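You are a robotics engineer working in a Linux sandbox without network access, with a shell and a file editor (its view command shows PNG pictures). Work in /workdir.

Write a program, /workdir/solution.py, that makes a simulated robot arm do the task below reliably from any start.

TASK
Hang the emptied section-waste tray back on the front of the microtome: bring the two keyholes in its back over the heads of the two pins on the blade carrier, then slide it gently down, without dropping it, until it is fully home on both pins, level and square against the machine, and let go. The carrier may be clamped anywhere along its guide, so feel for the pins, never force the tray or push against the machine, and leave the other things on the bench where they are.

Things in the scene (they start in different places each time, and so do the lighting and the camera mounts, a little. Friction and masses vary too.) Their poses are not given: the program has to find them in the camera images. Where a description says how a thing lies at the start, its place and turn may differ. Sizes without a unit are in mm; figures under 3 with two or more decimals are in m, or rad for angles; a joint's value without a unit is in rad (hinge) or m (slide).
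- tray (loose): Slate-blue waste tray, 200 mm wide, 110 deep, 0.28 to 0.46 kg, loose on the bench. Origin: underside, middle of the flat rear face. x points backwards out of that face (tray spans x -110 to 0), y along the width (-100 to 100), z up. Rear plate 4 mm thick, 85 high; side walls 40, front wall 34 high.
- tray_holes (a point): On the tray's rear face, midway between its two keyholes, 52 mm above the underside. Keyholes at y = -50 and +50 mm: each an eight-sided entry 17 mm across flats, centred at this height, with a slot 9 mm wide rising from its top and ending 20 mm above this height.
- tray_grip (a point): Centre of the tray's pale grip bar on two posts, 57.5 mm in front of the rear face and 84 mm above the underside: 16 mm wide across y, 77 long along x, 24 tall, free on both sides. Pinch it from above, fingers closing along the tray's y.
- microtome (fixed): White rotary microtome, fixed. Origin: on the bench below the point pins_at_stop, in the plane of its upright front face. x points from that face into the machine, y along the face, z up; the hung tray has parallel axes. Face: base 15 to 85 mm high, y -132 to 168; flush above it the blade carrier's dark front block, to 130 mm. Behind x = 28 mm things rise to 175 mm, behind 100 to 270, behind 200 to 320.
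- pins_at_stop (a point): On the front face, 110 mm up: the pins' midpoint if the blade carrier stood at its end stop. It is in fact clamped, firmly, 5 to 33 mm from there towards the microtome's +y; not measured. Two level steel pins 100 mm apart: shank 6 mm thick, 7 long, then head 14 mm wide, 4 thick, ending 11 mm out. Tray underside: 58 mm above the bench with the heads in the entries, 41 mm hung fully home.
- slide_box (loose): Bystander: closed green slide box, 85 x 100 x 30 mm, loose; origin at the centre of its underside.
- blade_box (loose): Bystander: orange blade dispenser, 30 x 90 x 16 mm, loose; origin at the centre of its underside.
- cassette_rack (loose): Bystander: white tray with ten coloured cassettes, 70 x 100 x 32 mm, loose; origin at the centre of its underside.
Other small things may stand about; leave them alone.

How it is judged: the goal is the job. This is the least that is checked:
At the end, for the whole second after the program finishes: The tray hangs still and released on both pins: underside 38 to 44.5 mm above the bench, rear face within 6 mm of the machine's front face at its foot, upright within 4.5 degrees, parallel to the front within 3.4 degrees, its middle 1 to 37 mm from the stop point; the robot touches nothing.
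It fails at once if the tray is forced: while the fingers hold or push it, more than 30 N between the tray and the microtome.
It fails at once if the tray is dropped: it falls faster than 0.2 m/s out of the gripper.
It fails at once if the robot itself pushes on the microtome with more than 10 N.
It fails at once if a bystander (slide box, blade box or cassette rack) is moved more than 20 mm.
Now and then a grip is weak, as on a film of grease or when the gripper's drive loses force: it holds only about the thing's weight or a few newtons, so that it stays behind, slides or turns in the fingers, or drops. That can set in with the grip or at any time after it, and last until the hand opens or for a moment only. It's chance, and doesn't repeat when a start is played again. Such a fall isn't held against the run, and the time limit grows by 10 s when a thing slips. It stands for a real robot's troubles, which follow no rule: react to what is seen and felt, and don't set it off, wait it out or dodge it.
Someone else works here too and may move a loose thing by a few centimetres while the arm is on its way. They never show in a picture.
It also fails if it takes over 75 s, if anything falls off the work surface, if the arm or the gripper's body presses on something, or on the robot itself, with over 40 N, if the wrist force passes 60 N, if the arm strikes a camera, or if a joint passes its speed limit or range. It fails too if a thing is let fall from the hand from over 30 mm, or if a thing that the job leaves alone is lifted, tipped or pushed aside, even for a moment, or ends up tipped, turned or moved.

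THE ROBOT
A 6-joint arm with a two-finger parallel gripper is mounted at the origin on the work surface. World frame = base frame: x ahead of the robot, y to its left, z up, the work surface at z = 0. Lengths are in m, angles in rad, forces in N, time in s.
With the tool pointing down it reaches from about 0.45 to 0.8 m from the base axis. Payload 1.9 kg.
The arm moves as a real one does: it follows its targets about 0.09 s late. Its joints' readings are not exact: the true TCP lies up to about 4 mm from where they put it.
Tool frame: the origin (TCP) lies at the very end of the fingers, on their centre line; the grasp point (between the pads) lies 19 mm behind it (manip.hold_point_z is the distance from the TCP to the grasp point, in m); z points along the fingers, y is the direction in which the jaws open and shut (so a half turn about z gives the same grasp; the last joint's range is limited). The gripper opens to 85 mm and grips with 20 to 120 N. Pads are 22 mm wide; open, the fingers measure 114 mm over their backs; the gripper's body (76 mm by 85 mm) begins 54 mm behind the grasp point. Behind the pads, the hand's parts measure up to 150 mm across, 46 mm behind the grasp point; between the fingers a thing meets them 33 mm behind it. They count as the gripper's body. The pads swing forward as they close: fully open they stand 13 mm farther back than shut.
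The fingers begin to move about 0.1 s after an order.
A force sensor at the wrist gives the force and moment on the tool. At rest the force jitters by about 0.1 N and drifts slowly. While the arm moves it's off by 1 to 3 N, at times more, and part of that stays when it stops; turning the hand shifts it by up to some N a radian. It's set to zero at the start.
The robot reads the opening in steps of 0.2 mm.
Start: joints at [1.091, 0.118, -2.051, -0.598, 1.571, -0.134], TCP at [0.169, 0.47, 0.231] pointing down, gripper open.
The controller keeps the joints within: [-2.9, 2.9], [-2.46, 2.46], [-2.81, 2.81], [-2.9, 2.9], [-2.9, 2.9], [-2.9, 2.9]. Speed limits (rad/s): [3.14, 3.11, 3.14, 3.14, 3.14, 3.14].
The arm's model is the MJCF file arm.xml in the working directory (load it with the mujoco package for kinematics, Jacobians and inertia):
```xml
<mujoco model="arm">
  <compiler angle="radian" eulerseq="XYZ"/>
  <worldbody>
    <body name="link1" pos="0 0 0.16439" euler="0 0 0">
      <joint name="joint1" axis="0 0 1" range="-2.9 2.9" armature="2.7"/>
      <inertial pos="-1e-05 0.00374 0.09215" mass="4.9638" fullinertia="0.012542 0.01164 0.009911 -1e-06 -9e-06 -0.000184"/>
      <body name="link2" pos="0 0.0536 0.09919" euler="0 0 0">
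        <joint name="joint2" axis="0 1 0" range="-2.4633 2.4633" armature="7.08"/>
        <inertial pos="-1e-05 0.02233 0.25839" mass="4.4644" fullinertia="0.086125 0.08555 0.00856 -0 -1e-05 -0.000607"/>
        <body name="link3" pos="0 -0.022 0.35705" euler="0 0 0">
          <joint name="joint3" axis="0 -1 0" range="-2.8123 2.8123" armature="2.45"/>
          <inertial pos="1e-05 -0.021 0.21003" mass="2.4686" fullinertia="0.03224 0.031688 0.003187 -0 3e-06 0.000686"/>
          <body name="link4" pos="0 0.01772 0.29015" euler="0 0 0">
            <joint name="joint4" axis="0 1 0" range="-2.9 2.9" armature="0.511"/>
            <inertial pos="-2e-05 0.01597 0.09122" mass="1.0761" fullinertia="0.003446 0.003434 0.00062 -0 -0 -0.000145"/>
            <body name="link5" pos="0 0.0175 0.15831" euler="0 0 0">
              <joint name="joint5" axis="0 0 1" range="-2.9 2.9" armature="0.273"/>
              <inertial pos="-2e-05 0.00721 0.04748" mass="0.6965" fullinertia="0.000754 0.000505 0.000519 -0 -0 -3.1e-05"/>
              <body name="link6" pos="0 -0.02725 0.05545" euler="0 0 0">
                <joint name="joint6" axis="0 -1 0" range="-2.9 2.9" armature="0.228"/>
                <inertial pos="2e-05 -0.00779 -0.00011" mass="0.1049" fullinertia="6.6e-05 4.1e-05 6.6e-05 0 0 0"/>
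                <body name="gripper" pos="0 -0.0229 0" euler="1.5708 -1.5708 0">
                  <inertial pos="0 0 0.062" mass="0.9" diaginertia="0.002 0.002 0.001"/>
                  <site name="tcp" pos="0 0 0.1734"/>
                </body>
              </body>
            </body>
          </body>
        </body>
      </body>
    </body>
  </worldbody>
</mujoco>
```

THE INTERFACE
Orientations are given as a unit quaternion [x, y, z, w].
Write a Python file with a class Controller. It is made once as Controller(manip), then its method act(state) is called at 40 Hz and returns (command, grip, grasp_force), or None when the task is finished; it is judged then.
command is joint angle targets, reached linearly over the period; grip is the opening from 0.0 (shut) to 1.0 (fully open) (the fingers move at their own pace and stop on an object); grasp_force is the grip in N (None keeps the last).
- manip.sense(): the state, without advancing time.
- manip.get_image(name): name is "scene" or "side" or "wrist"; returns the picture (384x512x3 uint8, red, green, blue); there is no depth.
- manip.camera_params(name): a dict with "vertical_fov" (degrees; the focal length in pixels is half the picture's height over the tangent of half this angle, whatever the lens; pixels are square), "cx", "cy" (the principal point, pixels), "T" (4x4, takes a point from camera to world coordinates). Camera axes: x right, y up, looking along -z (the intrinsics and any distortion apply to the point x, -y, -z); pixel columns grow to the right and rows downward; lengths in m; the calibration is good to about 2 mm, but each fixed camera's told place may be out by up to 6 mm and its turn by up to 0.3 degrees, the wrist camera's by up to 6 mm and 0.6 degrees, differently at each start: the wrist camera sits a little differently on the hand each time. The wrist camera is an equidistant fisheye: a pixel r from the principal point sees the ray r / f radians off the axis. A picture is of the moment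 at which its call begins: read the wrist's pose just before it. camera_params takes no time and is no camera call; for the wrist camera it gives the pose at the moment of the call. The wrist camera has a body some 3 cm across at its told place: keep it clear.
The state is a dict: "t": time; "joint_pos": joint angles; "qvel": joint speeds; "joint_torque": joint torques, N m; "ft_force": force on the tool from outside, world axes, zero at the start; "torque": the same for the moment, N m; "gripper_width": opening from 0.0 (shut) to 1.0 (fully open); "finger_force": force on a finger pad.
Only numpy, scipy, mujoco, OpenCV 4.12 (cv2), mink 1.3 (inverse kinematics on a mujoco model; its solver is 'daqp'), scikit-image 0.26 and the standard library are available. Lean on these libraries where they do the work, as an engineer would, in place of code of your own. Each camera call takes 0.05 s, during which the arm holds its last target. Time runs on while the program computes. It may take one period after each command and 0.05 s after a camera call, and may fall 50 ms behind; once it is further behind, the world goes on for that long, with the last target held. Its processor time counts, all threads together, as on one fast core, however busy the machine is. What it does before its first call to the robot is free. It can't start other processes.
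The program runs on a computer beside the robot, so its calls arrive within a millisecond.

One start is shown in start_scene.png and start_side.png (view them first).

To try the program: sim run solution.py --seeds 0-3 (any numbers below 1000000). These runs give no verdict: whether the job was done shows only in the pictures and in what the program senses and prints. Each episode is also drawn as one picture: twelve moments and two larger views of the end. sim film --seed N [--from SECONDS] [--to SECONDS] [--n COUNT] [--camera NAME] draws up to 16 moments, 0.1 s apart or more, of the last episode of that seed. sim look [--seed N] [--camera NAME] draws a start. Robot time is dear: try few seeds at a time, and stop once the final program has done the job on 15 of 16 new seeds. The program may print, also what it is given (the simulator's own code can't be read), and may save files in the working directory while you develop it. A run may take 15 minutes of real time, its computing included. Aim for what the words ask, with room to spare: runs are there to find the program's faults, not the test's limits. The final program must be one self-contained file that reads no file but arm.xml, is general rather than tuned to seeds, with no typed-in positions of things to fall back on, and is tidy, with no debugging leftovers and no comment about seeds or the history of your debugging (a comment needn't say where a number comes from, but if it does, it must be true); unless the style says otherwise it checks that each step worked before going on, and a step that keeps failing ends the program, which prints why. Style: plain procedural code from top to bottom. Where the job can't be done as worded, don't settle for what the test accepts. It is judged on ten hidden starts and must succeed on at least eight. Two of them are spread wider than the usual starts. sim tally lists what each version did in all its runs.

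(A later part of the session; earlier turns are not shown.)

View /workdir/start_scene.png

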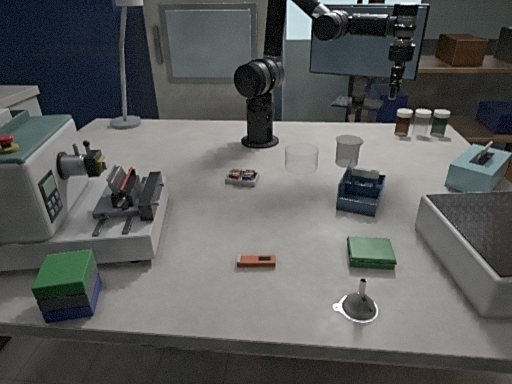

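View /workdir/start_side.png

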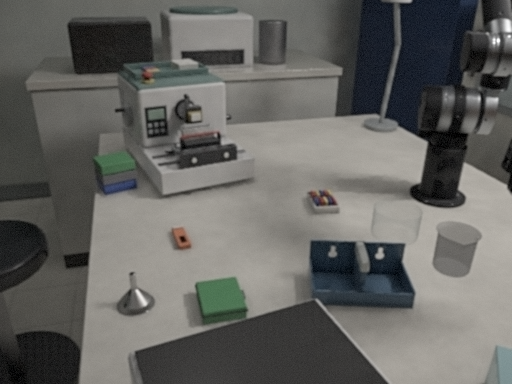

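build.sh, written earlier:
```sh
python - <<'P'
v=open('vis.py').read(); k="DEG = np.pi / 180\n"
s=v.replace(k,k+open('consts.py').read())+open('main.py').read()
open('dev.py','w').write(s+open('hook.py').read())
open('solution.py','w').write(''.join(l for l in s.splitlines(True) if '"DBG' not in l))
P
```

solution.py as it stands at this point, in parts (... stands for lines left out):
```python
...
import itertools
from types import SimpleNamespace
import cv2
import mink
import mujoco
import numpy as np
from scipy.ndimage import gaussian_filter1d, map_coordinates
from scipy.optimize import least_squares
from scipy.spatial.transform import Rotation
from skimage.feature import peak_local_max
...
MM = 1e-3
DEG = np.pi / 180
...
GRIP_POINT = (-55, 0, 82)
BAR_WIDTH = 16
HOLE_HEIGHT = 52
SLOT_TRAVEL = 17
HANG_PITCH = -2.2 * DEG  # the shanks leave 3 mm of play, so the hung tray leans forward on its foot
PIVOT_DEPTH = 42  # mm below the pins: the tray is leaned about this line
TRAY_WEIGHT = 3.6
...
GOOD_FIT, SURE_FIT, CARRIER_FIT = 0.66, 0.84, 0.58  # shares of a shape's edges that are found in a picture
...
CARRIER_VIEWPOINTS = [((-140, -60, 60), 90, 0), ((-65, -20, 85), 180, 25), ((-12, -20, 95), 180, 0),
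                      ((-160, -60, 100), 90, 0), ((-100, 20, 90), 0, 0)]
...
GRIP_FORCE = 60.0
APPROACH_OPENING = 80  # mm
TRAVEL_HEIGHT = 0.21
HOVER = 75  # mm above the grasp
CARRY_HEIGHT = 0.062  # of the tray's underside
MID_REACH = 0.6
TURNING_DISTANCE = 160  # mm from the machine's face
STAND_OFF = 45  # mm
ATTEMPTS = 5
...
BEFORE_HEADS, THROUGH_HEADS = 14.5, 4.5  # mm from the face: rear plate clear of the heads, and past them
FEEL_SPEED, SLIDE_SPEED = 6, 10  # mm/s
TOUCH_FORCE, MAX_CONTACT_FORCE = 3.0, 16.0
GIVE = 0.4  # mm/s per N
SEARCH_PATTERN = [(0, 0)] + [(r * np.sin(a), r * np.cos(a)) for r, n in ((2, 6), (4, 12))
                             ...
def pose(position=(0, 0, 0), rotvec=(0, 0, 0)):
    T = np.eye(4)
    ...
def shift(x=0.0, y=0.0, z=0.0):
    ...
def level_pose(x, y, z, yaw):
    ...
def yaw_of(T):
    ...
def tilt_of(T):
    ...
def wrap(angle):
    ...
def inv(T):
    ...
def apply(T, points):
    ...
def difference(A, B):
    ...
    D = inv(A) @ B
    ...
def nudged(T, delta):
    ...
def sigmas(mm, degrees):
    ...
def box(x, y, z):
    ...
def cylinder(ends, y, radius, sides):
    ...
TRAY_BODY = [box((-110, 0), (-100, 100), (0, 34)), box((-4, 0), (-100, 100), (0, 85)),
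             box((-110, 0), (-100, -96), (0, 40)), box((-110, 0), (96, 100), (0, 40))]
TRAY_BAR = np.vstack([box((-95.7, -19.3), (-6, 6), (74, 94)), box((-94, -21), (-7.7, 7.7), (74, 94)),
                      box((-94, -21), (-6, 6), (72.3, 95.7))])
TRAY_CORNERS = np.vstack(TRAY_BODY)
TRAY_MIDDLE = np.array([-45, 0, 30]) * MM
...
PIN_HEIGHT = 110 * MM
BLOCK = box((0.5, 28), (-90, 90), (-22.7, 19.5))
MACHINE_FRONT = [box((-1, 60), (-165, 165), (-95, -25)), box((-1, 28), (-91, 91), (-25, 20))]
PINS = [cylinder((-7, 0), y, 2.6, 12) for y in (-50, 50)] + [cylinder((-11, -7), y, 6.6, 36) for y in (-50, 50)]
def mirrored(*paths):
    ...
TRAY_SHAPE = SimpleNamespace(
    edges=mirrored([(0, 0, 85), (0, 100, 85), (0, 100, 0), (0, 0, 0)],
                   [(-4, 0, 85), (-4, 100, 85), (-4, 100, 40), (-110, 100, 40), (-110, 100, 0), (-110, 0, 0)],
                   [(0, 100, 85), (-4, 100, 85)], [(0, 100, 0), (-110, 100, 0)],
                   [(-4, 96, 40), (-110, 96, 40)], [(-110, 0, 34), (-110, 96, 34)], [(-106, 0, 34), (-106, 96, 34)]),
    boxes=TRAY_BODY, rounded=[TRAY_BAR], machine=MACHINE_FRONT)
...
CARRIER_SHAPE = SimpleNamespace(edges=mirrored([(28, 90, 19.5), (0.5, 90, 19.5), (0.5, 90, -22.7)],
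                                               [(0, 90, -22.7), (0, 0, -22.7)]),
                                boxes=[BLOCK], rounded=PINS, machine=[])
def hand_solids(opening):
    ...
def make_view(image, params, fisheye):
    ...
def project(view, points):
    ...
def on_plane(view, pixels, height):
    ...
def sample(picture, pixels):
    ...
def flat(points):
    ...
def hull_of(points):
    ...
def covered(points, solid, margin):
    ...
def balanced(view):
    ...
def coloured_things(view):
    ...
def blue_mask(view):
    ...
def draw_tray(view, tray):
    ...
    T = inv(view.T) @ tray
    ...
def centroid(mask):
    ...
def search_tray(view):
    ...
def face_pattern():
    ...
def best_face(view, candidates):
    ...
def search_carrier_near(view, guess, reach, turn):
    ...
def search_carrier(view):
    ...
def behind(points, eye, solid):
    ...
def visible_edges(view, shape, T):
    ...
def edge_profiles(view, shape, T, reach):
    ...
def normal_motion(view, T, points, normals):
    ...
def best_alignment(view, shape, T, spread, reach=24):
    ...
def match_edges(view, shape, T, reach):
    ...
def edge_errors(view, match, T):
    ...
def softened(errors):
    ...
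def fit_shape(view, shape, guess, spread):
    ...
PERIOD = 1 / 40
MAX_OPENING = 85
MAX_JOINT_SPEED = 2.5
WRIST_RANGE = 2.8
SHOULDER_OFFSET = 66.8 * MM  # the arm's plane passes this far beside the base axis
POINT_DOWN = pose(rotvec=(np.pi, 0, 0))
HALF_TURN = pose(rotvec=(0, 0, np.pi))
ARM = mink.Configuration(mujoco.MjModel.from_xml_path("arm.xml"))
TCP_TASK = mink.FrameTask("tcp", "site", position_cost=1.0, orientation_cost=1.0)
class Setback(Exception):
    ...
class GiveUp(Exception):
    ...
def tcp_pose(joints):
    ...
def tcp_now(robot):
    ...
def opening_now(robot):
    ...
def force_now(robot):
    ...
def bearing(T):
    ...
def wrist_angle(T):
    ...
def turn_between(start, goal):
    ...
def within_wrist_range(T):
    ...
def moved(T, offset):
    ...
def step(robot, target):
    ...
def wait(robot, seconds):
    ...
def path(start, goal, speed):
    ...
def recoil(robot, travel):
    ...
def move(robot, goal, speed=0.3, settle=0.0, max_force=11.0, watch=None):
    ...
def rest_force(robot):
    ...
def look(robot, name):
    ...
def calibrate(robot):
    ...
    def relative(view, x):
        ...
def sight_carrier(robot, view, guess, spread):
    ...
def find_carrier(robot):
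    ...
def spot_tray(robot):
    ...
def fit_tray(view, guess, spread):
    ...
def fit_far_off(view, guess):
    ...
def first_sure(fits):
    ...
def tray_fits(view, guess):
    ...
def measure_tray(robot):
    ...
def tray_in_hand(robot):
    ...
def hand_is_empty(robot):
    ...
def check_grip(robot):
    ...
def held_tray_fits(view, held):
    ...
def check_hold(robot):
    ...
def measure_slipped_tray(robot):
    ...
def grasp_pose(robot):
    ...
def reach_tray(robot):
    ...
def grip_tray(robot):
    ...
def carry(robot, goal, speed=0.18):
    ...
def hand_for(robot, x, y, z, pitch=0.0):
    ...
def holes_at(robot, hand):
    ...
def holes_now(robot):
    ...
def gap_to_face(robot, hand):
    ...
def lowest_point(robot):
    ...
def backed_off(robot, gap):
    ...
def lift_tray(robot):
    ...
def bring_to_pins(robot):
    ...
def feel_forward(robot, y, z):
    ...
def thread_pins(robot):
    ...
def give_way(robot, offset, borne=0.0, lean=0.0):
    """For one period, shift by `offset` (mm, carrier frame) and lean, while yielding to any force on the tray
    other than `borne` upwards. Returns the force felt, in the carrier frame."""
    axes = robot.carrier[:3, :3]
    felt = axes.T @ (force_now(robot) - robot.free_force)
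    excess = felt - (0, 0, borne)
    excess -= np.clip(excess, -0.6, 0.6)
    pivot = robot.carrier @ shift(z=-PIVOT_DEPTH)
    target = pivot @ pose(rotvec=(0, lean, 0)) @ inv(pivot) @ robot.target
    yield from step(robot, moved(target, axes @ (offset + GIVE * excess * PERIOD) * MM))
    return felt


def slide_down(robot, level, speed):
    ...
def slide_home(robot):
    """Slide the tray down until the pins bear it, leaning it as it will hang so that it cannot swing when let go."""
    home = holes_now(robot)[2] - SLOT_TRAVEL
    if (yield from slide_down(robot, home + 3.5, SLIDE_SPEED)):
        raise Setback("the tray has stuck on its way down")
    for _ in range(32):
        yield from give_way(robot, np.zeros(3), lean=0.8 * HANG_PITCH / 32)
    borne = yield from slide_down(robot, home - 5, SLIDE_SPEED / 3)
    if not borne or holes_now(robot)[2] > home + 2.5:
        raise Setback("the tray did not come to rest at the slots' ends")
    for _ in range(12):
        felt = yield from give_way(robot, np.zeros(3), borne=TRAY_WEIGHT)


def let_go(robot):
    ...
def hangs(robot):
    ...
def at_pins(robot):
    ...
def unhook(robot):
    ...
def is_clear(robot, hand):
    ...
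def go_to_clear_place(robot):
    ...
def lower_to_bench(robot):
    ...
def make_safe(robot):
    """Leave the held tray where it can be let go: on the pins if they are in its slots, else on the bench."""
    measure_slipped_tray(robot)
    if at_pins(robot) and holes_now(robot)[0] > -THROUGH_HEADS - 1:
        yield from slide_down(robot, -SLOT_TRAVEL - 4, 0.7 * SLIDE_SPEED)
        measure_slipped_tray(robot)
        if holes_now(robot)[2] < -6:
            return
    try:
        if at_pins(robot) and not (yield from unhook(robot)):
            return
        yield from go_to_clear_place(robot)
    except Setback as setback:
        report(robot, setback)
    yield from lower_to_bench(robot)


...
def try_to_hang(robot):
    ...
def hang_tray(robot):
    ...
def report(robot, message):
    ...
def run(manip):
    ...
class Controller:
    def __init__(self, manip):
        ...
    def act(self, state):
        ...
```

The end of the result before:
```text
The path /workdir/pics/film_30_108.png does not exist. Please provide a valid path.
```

```bash
cd /workdir; python - <<'E'
s=open('main.py').read()
def rep(a,b):
    global s
    assert a in s,a
    s=s.replace(a,b)
rep('''    excess -= np.clip(excess, -0.6, 0.6)
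''','''    excess -= np.clip(excess, -0.6, 0.6)
    lead = holes_at(robot, robot.target) - holes_now(robot)
    excess[lead * np.sign(excess) > 1.2] = 0  # the joints stick for a while; giving more would only overshoot
''')
rep("0.8 * HANG_PITCH","0.72 * HANG_PITCH")
rep("home - 5,","home - 7,")
rep("-SLOT_TRAVEL - 4,","-SLOT_TRAVEL - 6,")
rep("        felt = yield from give_way(robot, np.zeros(3), borne=TRAY_WEIGHT)\n    print(\"DBG rest\", holes_now(robot), felt)\n","        yield from give_way(robot, np.zeros(3), borne=TRAY_WEIGHT)\n")
open('main.py','w').write(s)
E
sh build.sh; cat solution.py; awk 'length>120{print FILENAME":"NR}' solution.py
```

```text
"""Hang the section-waste tray on the two pins of the microtome's blade carrier."""
import itertools
from types import SimpleNamespace

import cv2
import mink
import mujoco
import numpy as np
from scipy.ndimage import gaussian_filter1d, map_coordinates
from scipy.optimize import least_squares
from scipy.spatial.transform import Rotation
from skimage.feature import peak_local_max

cv2.setNumThreads(1)
MM = 1e-3
DEG = np.pi / 180

# The tray and its keyholes (mm)
GRIP_POINT = (-55, 0, 82)
BAR_WIDTH = 16
HOLE_HEIGHT = 52
SLOT_TRAVEL = 17
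HANG_PITCH = -2.2 * DEG  # the shanks leave 3 mm of play, so the hung tray leans forward on its foot
PIVOT_DEPTH = 42  # mm below the pins: the tray is leaned about this line
TRAY_WEIGHT = 3.6

# Looking
GOOD_FIT, SURE_FIT, CARRIER_FIT = 0.66, 0.84, 0.58  # shares of a shape's edges that are found in a picture
# TCP in the carrier frame (mm), the hand's turn and its lean towards the machine (degrees); the last two are spares
CARRIER_VIEWPOINTS = [((-140, -60, 60), 90, 0), ((-65, -20, 85), 180, 25), ((-12, -20, 95), 180, 0),
                      ((-160, -60, 100), 90, 0), ((-100, 20, 90), 0, 0)]

# Gripping and carrying
GRIP_FORCE = 60.0
APPROACH_OPENING = 80  # mm
TRAVEL_HEIGHT = 0.21
HOVER = 75  # mm above the grasp
CARRY_HEIGHT = 0.062  # of the tray's underside
MID_REACH = 0.6
TURNING_DISTANCE = 160  # mm from the machine's face
STAND_OFF = 45  # mm
ATTEMPTS = 5

# Feeling
BEFORE_HEADS, THROUGH_HEADS = 14.5, 4.5  # mm from the face: rear plate clear of the heads, and past them
FEEL_SPEED, SLIDE_SPEED = 6, 10  # mm/s
TOUCH_FORCE, MAX_CONTACT_FORCE = 3.0, 16.0
GIVE = 0.4  # mm/s per N
SEARCH_PATTERN = [(0, 0)] + [(r * np.sin(a), r * np.cos(a)) for r, n in ((2, 6), (4, 12))
                             for a in np.arange(n) * 2 * np.pi / n]  # mm, along the face and up


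# ---------------------------------------------------------------- poses (4x4 matrices)

def pose(position=(0, 0, 0), rotvec=(0, 0, 0)):
    T = np.eye(4)
    T[:3, :3] = Rotation.from_rotvec(rotvec).as_matrix()
    T[:3, 3] = position
    return T


def shift(x=0.0, y=0.0, z=0.0):
    """A translation given in mm."""
    return pose(np.array([x, y, z]) * MM)


def level_pose(x, y, z, yaw):
    return pose((x, y, z), (0, 0, yaw))


def yaw_of(T):
    return np.arctan2(T[1, 0], T[0, 0])


def tilt_of(T):
    return np.arccos(np.clip(T[2, 2], -1, 1))


def wrap(angle):
    return (angle + np.pi) % (2 * np.pi) - np.pi


def inv(T):
    return np.linalg.inv(T)


def apply(T, points):
    return points @ T[:3, :3].T + T[:3, 3]


def difference(A, B):
    """Translation and rotation vector that take pose A to pose B, in A's axes."""
    D = inv(A) @ B
    return np.r_[D[:3, 3], Rotation.from_matrix(D[:3, :3]).as_rotvec()]


def nudged(T, delta):
    return T @ pose(delta[:3], delta[3:])


def sigmas(mm, degrees):
    return np.r_[np.broadcast_to(mm, 3) * MM, np.broadcast_to(degrees, 3) * DEG]


# ---------------------------------------------------------------- shapes (corners of convex solids)

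def box(x, y, z):
    return np.array(list(itertools.product(x, y, z)), float) * MM


def cylinder(ends, y, radius, sides):
    angles = np.linspace(0, 2 * np.pi, sides, endpoint=False)
    return np.array([(x, y + radius * np.cos(a), radius * np.sin(a)) for x in ends for a in angles]) * MM


# The tray, in its own frame.
TRAY_BODY = [box((-110, 0), (-100, 100), (0, 34)), box((-4, 0), (-100, 100), (0, 85)),
             box((-110, 0), (-100, -96), (0, 40)), box((-110, 0), (96, 100), (0, 40))]
TRAY_BAR = np.vstack([box((-95.7, -19.3), (-6, 6), (74, 94)), box((-94, -21), (-7.7, 7.7), (74, 94)),
                      box((-94, -21), (-6, 6), (72.3, 95.7))])
TRAY_CORNERS = np.vstack(TRAY_BODY)
TRAY_MIDDLE = np.array([-45, 0, 30]) * MM
# The carrier frame has the microtome's axes and lies on the front face, midway between the pins.
# Block and pins have the sizes at which they show in the wrist camera.
PIN_HEIGHT = 110 * MM
BLOCK = box((0.5, 28), (-90, 90), (-22.7, 19.5))
MACHINE_FRONT = [box((-1, 60), (-165, 165), (-95, -25)), box((-1, 28), (-91, 91), (-25, 20))]
PINS = [cylinder((-7, 0), y, 2.6, 12) for y in (-50, 50)] + [cylinder((-11, -7), y, 6.6, 36) for y in (-50, 50)]


def mirrored(*paths):
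    """Points every 4 mm, with their directions, along paths given in mm and their mirror images in y."""
    points, tangents = [], []
    for path in paths:
        for side in (-1, 1):
            corners = np.array(path) * (1, side, 1) * MM
            for a, b in zip(corners, corners[1:]):
                n = int(np.ceil(np.linalg.norm(b - a) / (4 * MM)))
                points.append(a + (np.arange(n)[:, None] + 0.5) / n * (b - a))
                tangents.append(np.tile(b - a, (n, 1)))
    return np.vstack(points), np.vstack(tangents)


# A shape has sharp edges, rounded parts of which only the outline shows, and boxes that can hide both:
# its own and the machine's.
TRAY_SHAPE = SimpleNamespace(
    edges=mirrored([(0, 0, 85), (0, 100, 85), (0, 100, 0), (0, 0, 0)],
                   [(-4, 0, 85), (-4, 100, 85), (-4, 100, 40), (-110, 100, 40), (-110, 100, 0), (-110, 0, 0)],
                   [(0, 100, 85), (-4, 100, 85)], [(0, 100, 0), (-110, 100, 0)],
                   [(-4, 96, 40), (-110, 96, 40)], [(-110, 0, 34), (-110, 96, 34)], [(-106, 0, 34), (-106, 96, 34)]),
    boxes=TRAY_BODY, rounded=[TRAY_BAR], machine=MACHINE_FRONT)
# The block's long top edges are bevelled and shine, so they are left out.
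CARRIER_SHAPE = SimpleNamespace(edges=mirrored([(28, 90, 19.5), (0.5, 90, 19.5), (0.5, 90, -22.7)],
                                               [(0, 90, -22.7), (0, 0, -22.7)]),
                                boxes=[BLOCK], rounded=PINS, machine=[])


def hand_solids(opening):
    """Generous outline of the gripper in the tool frame, for an opening in mm."""
    half = opening / 2
    back = -13 * (opening / 85) ** 2
    solids = [box((-24, 24), (-48, 48), (-110, -78))]
    for side in (-1, 1):
        solids.append(box((-14, 14), (side * (half - 3), side * (half + 19)), (-45 + back, 3 + back)))
        solids.append(np.vstack([box((-18, 18), (side * (half - 2), side * (half + 36)), (-50, -37 + back)),
                                 box((-21, 21), (0, side * 70), (-95, -85))]))
    return solids


# ---------------------------------------------------------------- cameras

def make_view(image, params, fisheye):
    focal = image.shape[0] / 2 / np.tan(params["vertical_fov"] * DEG / 2)
    return SimpleNamespace(image=image, focal=focal, centre=np.array([params["cx"], params["cy"]]),
                           T=np.array(params["T"]), fisheye=fisheye, covers=[], carrier=None)


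def project(view, points):
    """Pixels of points given in the camera's frame."""
    xy, depth = points[..., :2] * (1, -1), -points[..., 2:]
    if not view.fisheye:
        return view.centre + view.focal * xy / depth
    radius = np.linalg.norm(xy, axis=-1, keepdims=True) + 1e-12
    return view.centre + view.focal * xy / radius * np.arctan2(radius, depth)


def on_plane(view, pixels, height):
    """World points at a given height that are seen at the pixels."""
    xy = (np.atleast_2d(pixels) - view.centre) / view.focal
    if view.fisheye:
        angle = np.linalg.norm(xy, axis=1, keepdims=True) + 1e-12
        xy = xy * np.tan(angle) / angle
    rays = np.c_[xy[:, 0], -xy[:, 1], -np.ones(len(xy))] @ view.T[:3, :3].T
    return view.T[:3, 3] + rays * (height - view.T[2, 3]) / np.minimum(rays[:, 2:], -1e-3)


def sample(picture, pixels):
    return map_coordinates(picture, [pixels[..., 1], pixels[..., 0]], order=1, mode="nearest")


def flat(points):
    """Pinhole coordinates of camera-frame points; straight edges stay straight in them."""
    return points[:, :2] / np.maximum(-points[:, 2:], 5 * MM)


def hull_of(points):
    return cv2.convexHull(flat(points).astype(np.float32), returnPoints=False).ravel()


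def covered(points, solid, margin):
    """Which camera-frame points are seen within a solid's outline, grown by a margin."""
    corners = flat(solid)[hull_of(solid)]
    along = np.roll(corners, -1, axis=0) - corners
    outward = np.c_[along[:, 1], -along[:, 0]] / (np.linalg.norm(along, axis=1, keepdims=True) + 1e-12)
    return np.all(flat(points) @ outward.T - np.sum(corners * outward, axis=1) < margin, axis=1)


# ---------------------------------------------------------------- rough search

def balanced(view):
    """The picture's red, green and blue, with the white balanced on the bench."""
    rgb = cv2.GaussianBlur(view.image, (0, 0), 1.0).astype(np.float32)
    some = rgb[::8, ::8].reshape(-1, 3)
    white = np.median(some[some.sum(axis=1) >= np.percentile(some.sum(axis=1), 65)], axis=0)
    return cv2.split(rgb * (white.mean() / white))


def coloured_things(view):
    """World points on the green, orange, red and yellow things that stand on the bench."""
    r, g, b = balanced(view)
    rows, columns = np.nonzero((np.maximum(r, g) - b > 0.045 * (r + g + b) + 5)[::2, ::2])
    return on_plane(view, 2 * np.c_[columns, rows], 22 * MM)


def blue_mask(view):
    """Pixels of the tray's colour."""
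    r, g, b = balanced(view)
    mask = (b - r > 0.035 * (r + g + b) + 3) & (g - r > 0.22 * (b - r)) & (g - r < 0.75 * (b - r))
    return cv2.morphologyEx(mask.astype(np.uint8), cv2.MORPH_OPEN, np.ones((3, 3), np.uint8))


def draw_tray(view, tray):
    canvas = np.zeros(view.image.shape[:2], np.uint8)
    T = inv(view.T) @ tray
    solids = [(apply(T, s), 1) for s in TRAY_BODY] + [(apply(T, TRAY_BAR), 0)] + [(s, 0) for s in view.covers]
    for corners, value in solids:
        cv2.fillConvexPoly(canvas, np.round(project(view, corners[hull_of(corners)])).astype(np.int32), value)
    return canvas


def centroid(mask):
    m = cv2.moments(mask, True)
    return np.array([m["m10"], m["m01"]]) / max(m["m00"], 1)


def search_tray(view):
    """Best level tray pose for a blue patch within reach, and its overlap (0 to 1) with that patch."""
    mask = blue_mask(view)
    count, labels, stats, centres = cv2.connectedComponentsWithStats(cv2.dilate(mask, np.ones((5, 5), np.uint8)))
    best, best_overlap = None, 0.0
    for i in range(1, count):
        spot = on_plane(view, centres[i], TRAY_MIDDLE[2])[0]
        area = stats[i, cv2.CC_STAT_AREA] * np.sum((spot - view.T[:3, 3]) ** 2) / view.focal ** 2
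        if not (0.25 < np.hypot(*spot[:2]) < 0.95 and 0.007 < area < 0.05):
            continue
        patch = mask * (labels == i)
        spot = on_plane(view, centroid(patch), TRAY_MIDDLE[2])[0]
        for yaw in np.arange(0, 360, 10) * DEG:
            tray = level_pose(*spot, yaw) @ pose(-TRAY_MIDDLE)
            for _ in range(2):
                tray[:3, 3] += spot - on_plane(view, centroid(draw_tray(view, tray)), spot[2])[0]
            drawn = draw_tray(view, tray)
            overlap = cv2.countNonZero(drawn & patch) / cv2.countNonZero(drawn | patch)
            if overlap > best_overlap:
                best, best_overlap = tray, overlap
    return best, best_overlap


def face_pattern():
    """Points of the carrier frame with their brightness: dark block, light base and pin heads."""
    dark = [(0, y, z) for y in (-83, -72, -25, 0, 25, 72, 83) for z in (-19, -3, 13)]
    light = [(0, y, z) for y in (-83, -50, 0, 50, 83) for z in (-32, -50)]
    light += [(8, y, -25) for y in (-99, -106, 99, 106)]
    light += [(-11, y + dy, dz) for y in (-50, 50) for dy, dz in ((0, 0), (2, 0), (-2, 0), (0, 2), (0, -2))]
    return np.array(dark + light) * MM, np.r_[np.zeros(len(dark)), np.ones(len(light))]


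def best_face(view, candidates):
    """The (x, y, yaw) candidate that looks most like the carrier, as a pose, and its correlation."""
    points, shade = face_pattern()
    x, y, yaw = np.array(candidates).T[:, :, None]
    world = np.stack(np.broadcast_arrays(x + np.cos(yaw) * points[:, 0] - np.sin(yaw) * points[:, 1],
                                         y + np.sin(yaw) * points[:, 0] + np.cos(yaw) * points[:, 1],
                                         PIN_HEIGHT + points[:, 2]), axis=-1)
    grey = np.log(cv2.GaussianBlur(view.image, (0, 0), 0.8).mean(axis=2) + 20)
    seen = sample(grey, project(view, apply(inv(view.T), world)))
    seen -= seen.mean(axis=1, keepdims=True)
    score = seen @ (shade - shade.mean()) / (len(shade) * shade.std() * (seen.std(axis=1) + 0.03))
    k = np.argmax(score)
    return level_pose(x[k, 0], y[k, 0], PIN_HEIGHT, yaw[k, 0]), score[k]


def search_carrier_near(view, guess, reach, turn):
    steps = np.linspace(-1, 1, 25)
    return best_face(view, list(itertools.product(guess[0, 3] + reach * steps, guess[1, 3] + reach * steps,
                                                  yaw_of(guess) + turn * steps[::3])))


def search_carrier(view):
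    """Find the carrier in a fixed camera's picture from pairs of bright spots 100 mm apart."""
    grey = np.log(view.image.mean(axis=2) + 20)
    spots = cv2.GaussianBlur(grey, (0, 0), 1.3) - cv2.GaussianBlur(grey, (0, 0), 3.0)
    points = on_plane(view, peak_local_max(spots, 3, num_peaks=300)[:, ::-1], PIN_HEIGHT)[:, :2]
    candidates = []
    for a, b in itertools.combinations(points[np.linalg.norm(points, axis=1) < 1.0], 2):
        if abs(np.hypot(*(b - a)) - 100 * MM) < 15 * MM:
            inward = np.array([b[1] - a[1], a[0] - b[0]]) / np.hypot(*(b - a))
            inward *= np.sign(inward @ (a - view.T[:2, 3]))
            candidates.append((*((a + b) / 2 + 11 * MM * inward), np.arctan2(inward[1], inward[0])))
    if not candidates:
        return None, 0.0
    return search_carrier_near(view, best_face(view, candidates)[0], 12 * MM, 8 * DEG)


# ---------------------------------------------------------------- edge fit

def behind(points, eye, solid):
    """Which points are hidden from the eye by a box."""
    low, high = solid.min(axis=0) + 0.1 * MM, solid.max(axis=0) - 0.1 * MM
    ray = points - eye + 1e-12
    a, b = (low - eye) / ray, (high - eye) / ray
    return np.minimum(a, b).max(axis=1) < np.minimum(np.maximum(a, b).min(axis=1), 1)


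def visible_edges(view, shape, T):
    """Edge points of a shape at camera-frame pose T that show: model points, pixels, normals in the picture."""
    points, tangents = shape.edges
    for solid in shape.rounded:
        keep = ~covered(apply(T, points), apply(T, solid), 0.005)
        corners = solid[hull_of(apply(T, solid))]
        along = np.roll(corners, -1, axis=0) - corners
        counts = np.ceil(np.linalg.norm(along, axis=1) / (3 * MM)).astype(int)
        edge = np.repeat(np.arange(len(corners)), counts)
        share = np.concatenate([(np.arange(n) + 0.5) / n for n in counts])
        points = np.vstack([points[keep], corners[edge] + share[:, None] * along[edge]])
        tangents = np.vstack([tangents[keep], along[edge]])
    tangents = tangents / np.linalg.norm(tangents, axis=1, keepdims=True)
    pixels = project(view, apply(T, points))
    direction = project(view, apply(T, points + MM * tangents)) - pixels
< truncated lines 350-709 >
...inv(view.T) @ tray


def measure_slipped_tray(robot):
    """Update where the tray sits in the hand, if that can be seen."""
    view = look(robot, "wrist")
    tray = first_sure(held_tray_fits(view, robot.held))
    if tray is not None:
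        robot.held = inv(view.T) @ tray


# ---------------------------------------------------------------- taking and carrying the tray

def grasp_pose(robot):
    """The TCP pose on the grip bar: camera over the rear plate, if the last joint allows it."""
    hand = robot.tray @ shift(*GRIP_POINT) @ POINT_DOWN @ pose((0, 0, robot.manip.hold_point_z))
    choices = [T for T in (hand, hand @ HALF_TURN) if abs(wrist_angle(T)) < WRIST_RANGE]
    if np.linalg.norm(difference(hand, robot.target)[:2]) < 15 * MM:
        return min(choices, key=lambda T: abs(wrist_angle(T) - wrist_angle(robot.target)))
    return choices[0]


def reach_tray(robot):
    """Come down over the grip bar, looking again on the way, until the fingers stand beside it."""
    if robot.tray is None:
        spot_tray(robot)
    robot.opening = APPROACH_OPENING
    hand = grasp_pose(robot)
    yield from move(robot, level_pose(*hand[:2, 3], TRAVEL_HEIGHT, yaw_of(hand)) @ POINT_DOWN, settle=0.2)
    for _ in range(5):
        measure_tray(robot)
        hand = grasp_pose(robot)
        if np.all(np.abs(difference(hand @ shift(z=-HOVER), robot.target)) < sigmas(5, 3)):
            break
        yield from move(robot, hand @ shift(z=-HOVER), settle=0.25)
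    else:
        raise Setback("the tray does not stay in one place")
    yield from move(robot, hand, speed=0.08, settle=0.15, max_force=8.0)
    robot.tray, share = fit_shape(look(robot, "wrist"), TRAY_SHAPE, robot.tray, sigmas(2, (0.4, 0.4, 1)))
    if share < GOOD_FIT or np.any(np.abs(difference(grasp_pose(robot), hand)) > sigmas((6, 3, 6), 3)):
        raise Setback("the tray has moved from under the hand")


def grip_tray(robot):
    robot.opening = 0
    for _ in range(round(1.5 / PERIOD)):
        yield from step(robot, robot.target)
        if robot.manip.sense()["finger_force"] > 0.8 * GRIP_FORCE:
            break
    yield from wait(robot, 0.15)
    check_grip(robot)
    view = look(robot, "wrist")
    tray, share = fit_tray(view, robot.tray, sigmas(2, (0.4, 0.4, 1)))
    if share < GOOD_FIT or opening_now(robot) > BAR_WIDTH + 3:
        raise Setback("the fingers have not closed squarely on the grip bar")
    robot.held = inv(view.T) @ tray


def carry(robot, goal, speed=0.18):
    """Move with the tray, feeling the grip all the way and looking at it several times a second."""
    yield from move(robot, goal, speed, watch=lambda i: check_grip(robot) if i % 14 else check_hold(robot))


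def hand_for(robot, x, y, z, pitch=0.0):
    """The TCP pose that puts the point between the keyholes at (x, y, z) mm in the carrier frame."""
    return robot.carrier @ shift(x, y, z) @ pose(rotvec=(0, pitch, 0)) @ inv(tray_in_hand(robot) @ shift(z=HOLE_HEIGHT))


def holes_at(robot, hand):
    """Where the point between the keyholes is for a TCP pose, in mm in the carrier frame."""
    return (inv(robot.carrier) @ hand @ tray_in_hand(robot) @ shift(z=HOLE_HEIGHT))[:3, 3] / MM


def holes_now(robot):
    return holes_at(robot, tcp_now(robot))


def gap_to_face(robot, hand):
    """Distance (m) from the machine's face to the nearest corner of the held tray."""
    return -apply(inv(robot.carrier) @ hand @ tray_in_hand(robot), TRAY_CORNERS)[:, 0].max()


def lowest_point(robot):
    return apply(robot.target @ tray_in_hand(robot), TRAY_CORNERS)[:, 2].min()


def backed_off(robot, gap):
    """The hand's pose, moved straight away from the machine until the tray has at least this gap to it."""
    shortfall = max(gap - gap_to_face(robot, robot.target), 0)
    return within_wrist_range(moved(robot.target, -shortfall * robot.carrier[:3, 0]))


def lift_tray(robot):
    """Raise the tray to carrying height, first drawing it out if it stands under the pins."""
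    robot.route = []
    if gap_to_face(robot, robot.target) < 16 * MM:
        yield from carry(robot, moved(robot.target, (0, 0, 5 * MM)), speed=0.02)
        yield from carry(robot, backed_off(robot, 17 * MM), speed=0.03)
    yield from carry(robot, moved(robot.target, (0, 0, max(CARRY_HEIGHT - lowest_point(robot), 10 * MM))), speed=0.07)
    check_hold(robot)


def bring_to_pins(robot):
    """Turn the tray round well clear of the machine, hold it in front of the pins and take a last look."""
    ready = hand_for(robot, -STAND_OFF, 0, 0)
    legs = [backed_off(robot, 30 * MM)] if gap_to_face(robot, robot.target) < 25 * MM else []
    if abs(turn_between(robot.target, ready)) > 10 * DEG:
        spots = apply(robot.carrier, np.array([(-TURNING_DISTANCE, y, 0) for y in range(-120, 121, 10)]) * MM)
        spot = spots[np.argmin(np.abs(np.linalg.norm(spots[:, :2], axis=1) - MID_REACH))]
        spot[2] = ready[2, 3] + CARRY_HEIGHT - (PIN_HEIGHT - HOLE_HEIGHT * MM)
        legs += [within_wrist_range(level_pose(*spot, yaw_of(robot.target)) @ POINT_DOWN),
                 moved(ready, spot - ready[:3, 3])]
    for goal in legs + [ready]:
        robot.route.append(robot.target @ tray_in_hand(robot))
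        yield from carry(robot, goal)
    yield from wait(robot, 0.3)
    view, robot.held = check_hold(robot)
    if tray_in_hand(robot)[0, 0] > 0:  # the camera is over the rear plate and sees the pins too
        sight_carrier(robot, view, robot.carrier, sigmas(2.5, 0.5))


# ---------------------------------------------------------------- hanging it

def feel_forward(robot, y, z):
    """Advance towards the machine until the tray touches; return the depth reached."""
    for x in np.arange(holes_at(robot, robot.target)[0], 3.5, FEEL_SPEED * PERIOD):
        yield from step(robot, hand_for(robot, x, y, z))
        check_grip(robot)
        if np.linalg.norm(force_now(robot) - robot.free_force) > TOUCH_FORCE:
            return holes_now(robot)[0]
    raise Setback("the machine's face was not felt where it was seen")


def thread_pins(robot):
    """Feel for the entries, ring by ring round the expected place, until the tray reaches the machine's face."""
    yield from carry(robot, hand_for(robot, -BEFORE_HEADS, 0, 0), speed=0.05)
    yield from wait(robot, 0.15)
    robot.free_force = yield from rest_force(robot)
    for y, z in SEARCH_PATTERN:
        yield from move(robot, hand_for(robot, -BEFORE_HEADS, y, z), speed=0.02)
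        check_hold(robot)
        depth = yield from feel_forward(robot, y, z)
        if depth > -THROUGH_HEADS:
            yield from step(robot, hand_for(robot, depth - 0.9, y, z))
            yield from wait(robot, 0.2)
            check_hold(robot)
            return
        yield from move(robot, hand_for(robot, -BEFORE_HEADS, y, z), speed=0.03)
    raise Setback("the pins were not found by feel")


def give_way(robot, offset, borne=0.0, lean=0.0):
    """For one period, shift by `offset` (mm, carrier frame) and lean, while yielding to any force on the tray
    other than `borne` upwards. Returns the force felt, in the carrier frame."""
    axes = robot.carrier[:3, :3]
    felt = axes.T @ (force_now(robot) - robot.free_force)
    excess = felt - (0, 0, borne)
    excess -= np.clip(excess, -0.6, 0.6)
    lead = holes_at(robot, robot.target) - holes_now(robot)
    excess[lead * np.sign(excess) > 1.2] = 0  # the joints stick for a while; giving more would only overshoot
    pivot = robot.carrier @ shift(z=-PIVOT_DEPTH)
    target = pivot @ pose(rotvec=(0, lean, 0)) @ inv(pivot) @ robot.target
    yield from step(robot, moved(target, axes @ (offset + GIVE * excess * PERIOD) * MM))
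    return felt


def slide_down(robot, level, speed):
    """Slide down along the face, the keyholes to this level (mm) at most; return whether the tray is borne."""
    for _ in range(round(5 / PERIOD)):
        felt = yield from give_way(robot, np.array([0, 0, -speed * PERIOD]))
        if felt[2] > TOUCH_FORCE or np.linalg.norm(felt) > MAX_CONTACT_FORCE:
            return True
        if holes_at(robot, robot.target)[2] < level:
            break
    return False


def slide_home(robot):
    """Slide the tray down until the pins bear it, leaning it as it will hang so that it cannot swing when let go."""
    home = holes_now(robot)[2] - SLOT_TRAVEL
    if (yield from slide_down(robot, home + 3.5, SLIDE_SPEED)):
        raise Setback("the tray has stuck on its way down")
    for _ in range(32):
        yield from give_way(robot, np.zeros(3), lean=0.72 * HANG_PITCH / 32)
    borne = yield from slide_down(robot, home - 7, SLIDE_SPEED / 3)
    if not borne or holes_now(robot)[2] > home + 2.5:
        raise Setback("the tray did not come to rest at the slots' ends")
    for _ in range(12):
        yield from give_way(robot, np.zeros(3), borne=TRAY_WEIGHT)


def let_go(robot):
    """Open the fingers gently and draw them back clear of the grip bar."""
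    if robot.held is not None:
        robot.tray, robot.held = tcp_now(robot) @ tray_in_hand(robot), None
    if robot.opening == 0:
        for robot.opening in np.r_[np.linspace(BAR_WIDTH - 2, BAR_WIDTH + 3, 20), np.full(14, APPROACH_OPENING)]:
            yield from step(robot, robot.target)
    if robot.target[2, 3] < TRAVEL_HEIGHT - 25 * MM:
        yield from move(robot, robot.target @ shift(z=-HOVER), speed=0.1, settle=0.2, max_force=20.0)


def hangs(robot):
    """Whether the wrist camera shows the tray fully home on the pins."""
    home = robot.carrier @ shift(z=-HOLE_HEIGHT - SLOT_TRAVEL) @ pose(rotvec=(0, HANG_PITCH, 0))
    tray, share = fit_shape(look(robot, "wrist"), TRAY_SHAPE, home, sigmas(3, 1))
    return share > GOOD_FIT and np.all(np.abs(difference(home, tray)) < sigmas(4, 2.5))


# ---------------------------------------------------------------- after a setback

def at_pins(robot):
    """Whether the held tray is so near the pins that they may be in its keyholes."""
    return np.all(np.abs(holes_now(robot) - (0, 0, -8)) < (BEFORE_HEADS - 1, 15, 16))


def unhook(robot):
    """Draw the tray off the pins' heads, yielding to whatever it rubs on; return whether it came free."""
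    backwards = np.array([-FEEL_SPEED * PERIOD, 0, 0])
    for _ in range(round(5 / PERIOD)):
        if gap_to_face(robot, tcp_now(robot)) > 12.5 * MM:
            yield from move(robot, backed_off(robot, 30 * MM), speed=0.04)
            measure_slipped_tray(robot)
            return hand_is_empty(robot) or not at_pins(robot)
        felt = yield from give_way(robot, backwards)
        if felt[0] > 8 or np.linalg.norm(felt) > MAX_CONTACT_FORCE:
            break
    yield from recoil(robot, -robot.carrier[:3, 0])
    return False


def is_clear(robot, hand):
    """Whether the held tray could be set down straight below this TCP pose."""
    things = apply(inv(hand @ tray_in_hand(robot)), robot.things)[:, :2] / MM
    return gap_to_face(robot, hand) > 25 * MM and not np.any(np.all(np.abs(things - (-55, 0)) < (80, 125), axis=1))


def go_to_clear_place(robot):
    """Go back along the way the tray came until there is bare bench under it; it came from such a place."""
    for tray in reversed(robot.route):
        barely_held = apply(tray_in_hand(robot), np.array(GRIP_POINT) * MM)[2] > 2 * MM  # the bar is at the fingertips
        if hand_is_empty(robot) or barely_held or is_clear(robot, robot.target):
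            return
        sunk = CARRY_HEIGHT - lowest_point(robot)
        if sunk > 12 * MM and gap_to_face(robot, robot.target) > 13 * MM:
            yield from move(robot, moved(robot.target, (0, 0, sunk)), speed=0.08)
        waypoint = within_wrist_range(tray @ inv(tray_in_hand(robot)))
        waypoint[2, 3] = robot.target[2, 3]
        goal = next((T for T in path(robot.target, waypoint, 0.18) if is_clear(robot, T)), waypoint)
        yield from move(robot, goal, speed=0.18)


def lower_to_bench(robot):
    """Lower the tray until it is borne, or until it must stand on the bench."""
    before, speed = force_now(robot), 0.0
    while lowest_point(robot) > -6 * MM and not hand_is_empty(robot):
        speed = min(speed + 0.005, 0.05 if lowest_point(robot) > 8 * MM else 0.015)
        yield from step(robot, moved(robot.target, (0, 0, -speed * PERIOD)))
        if force_now(robot)[2] - before[2] > 6:
            yield from step(robot, tcp_now(robot))
            return


def make_safe(robot):
    """Leave the held tray where it can be let go: on the pins if they are in its slots, else on the bench."""
    measure_slipped_tray(robot)
    if at_pins(robot) and holes_now(robot)[0] > -THROUGH_HEADS - 1:
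        yield from slide_down(robot, -SLOT_TRAVEL - 6, 0.7 * SLIDE_SPEED)
        measure_slipped_tray(robot)
        if holes_now(robot)[2] < -6:
            return
    try:
        if at_pins(robot) and not (yield from unhook(robot)):
            return
        yield from go_to_clear_place(robot)
    except Setback as setback:
        report(robot, setback)
    yield from lower_to_bench(robot)


# ---------------------------------------------------------------- the job

def try_to_hang(robot):
    yield from reach_tray(robot)
    yield from grip_tray(robot)
    if at_pins(robot):
        raise Setback("the tray is caught on the pins, but not home")
    yield from lift_tray(robot)
    yield from bring_to_pins(robot)
    yield from thread_pins(robot)
    yield from slide_home(robot)


def hang_tray(robot):
    yield from find_carrier(robot)
    for _ in range(ATTEMPTS):
        try:
            yield from try_to_hang(robot)
        except Setback as setback:
            report(robot, setback)
            if robot.held is not None and not hand_is_empty(robot):
                yield from make_safe(robot)
        yield from let_go(robot)
        if hangs(robot):
            report(robot, "the tray hangs on both pins")
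            return
    raise GiveUp(f"the tray was not hung in {ATTEMPTS} attempts")


def report(robot, message):
    print(f"{robot.manip.sense()['t']:.1f} s: {message}")


def run(manip):
    joints = np.array(manip.sense()["joint_pos"])
    mount = inv(tcp_pose(joints)) @ np.array(manip.camera_params("wrist")["T"])
    robot = SimpleNamespace(
        manip=manip, joints=joints, target=tcp_pose(joints), opening=MAX_OPENING,  # the last command
        told_mount=mount, mount=mount,  # the wrist camera in the tool frame, as told and as calibrated
        carrier=None, carrier_views=[], tray=None, things=None,  # what has been seen, in the world frame
        held=None,  # the tray in the wrist camera's frame, while it is held
        route=[],  # its poses at the corners of the way it has been carried
        free_force=np.zeros(3))  # the force reading while it touches nothing
    try:
        yield from hang_tray(robot)
    except (GiveUp, Setback) as reason:
        report(robot, f"stopped, because {reason}")


class Controller:
    def __init__(self, manip):
        self.steps = run(manip)

    def act(self, state):
        return next(self.steps, None)
```

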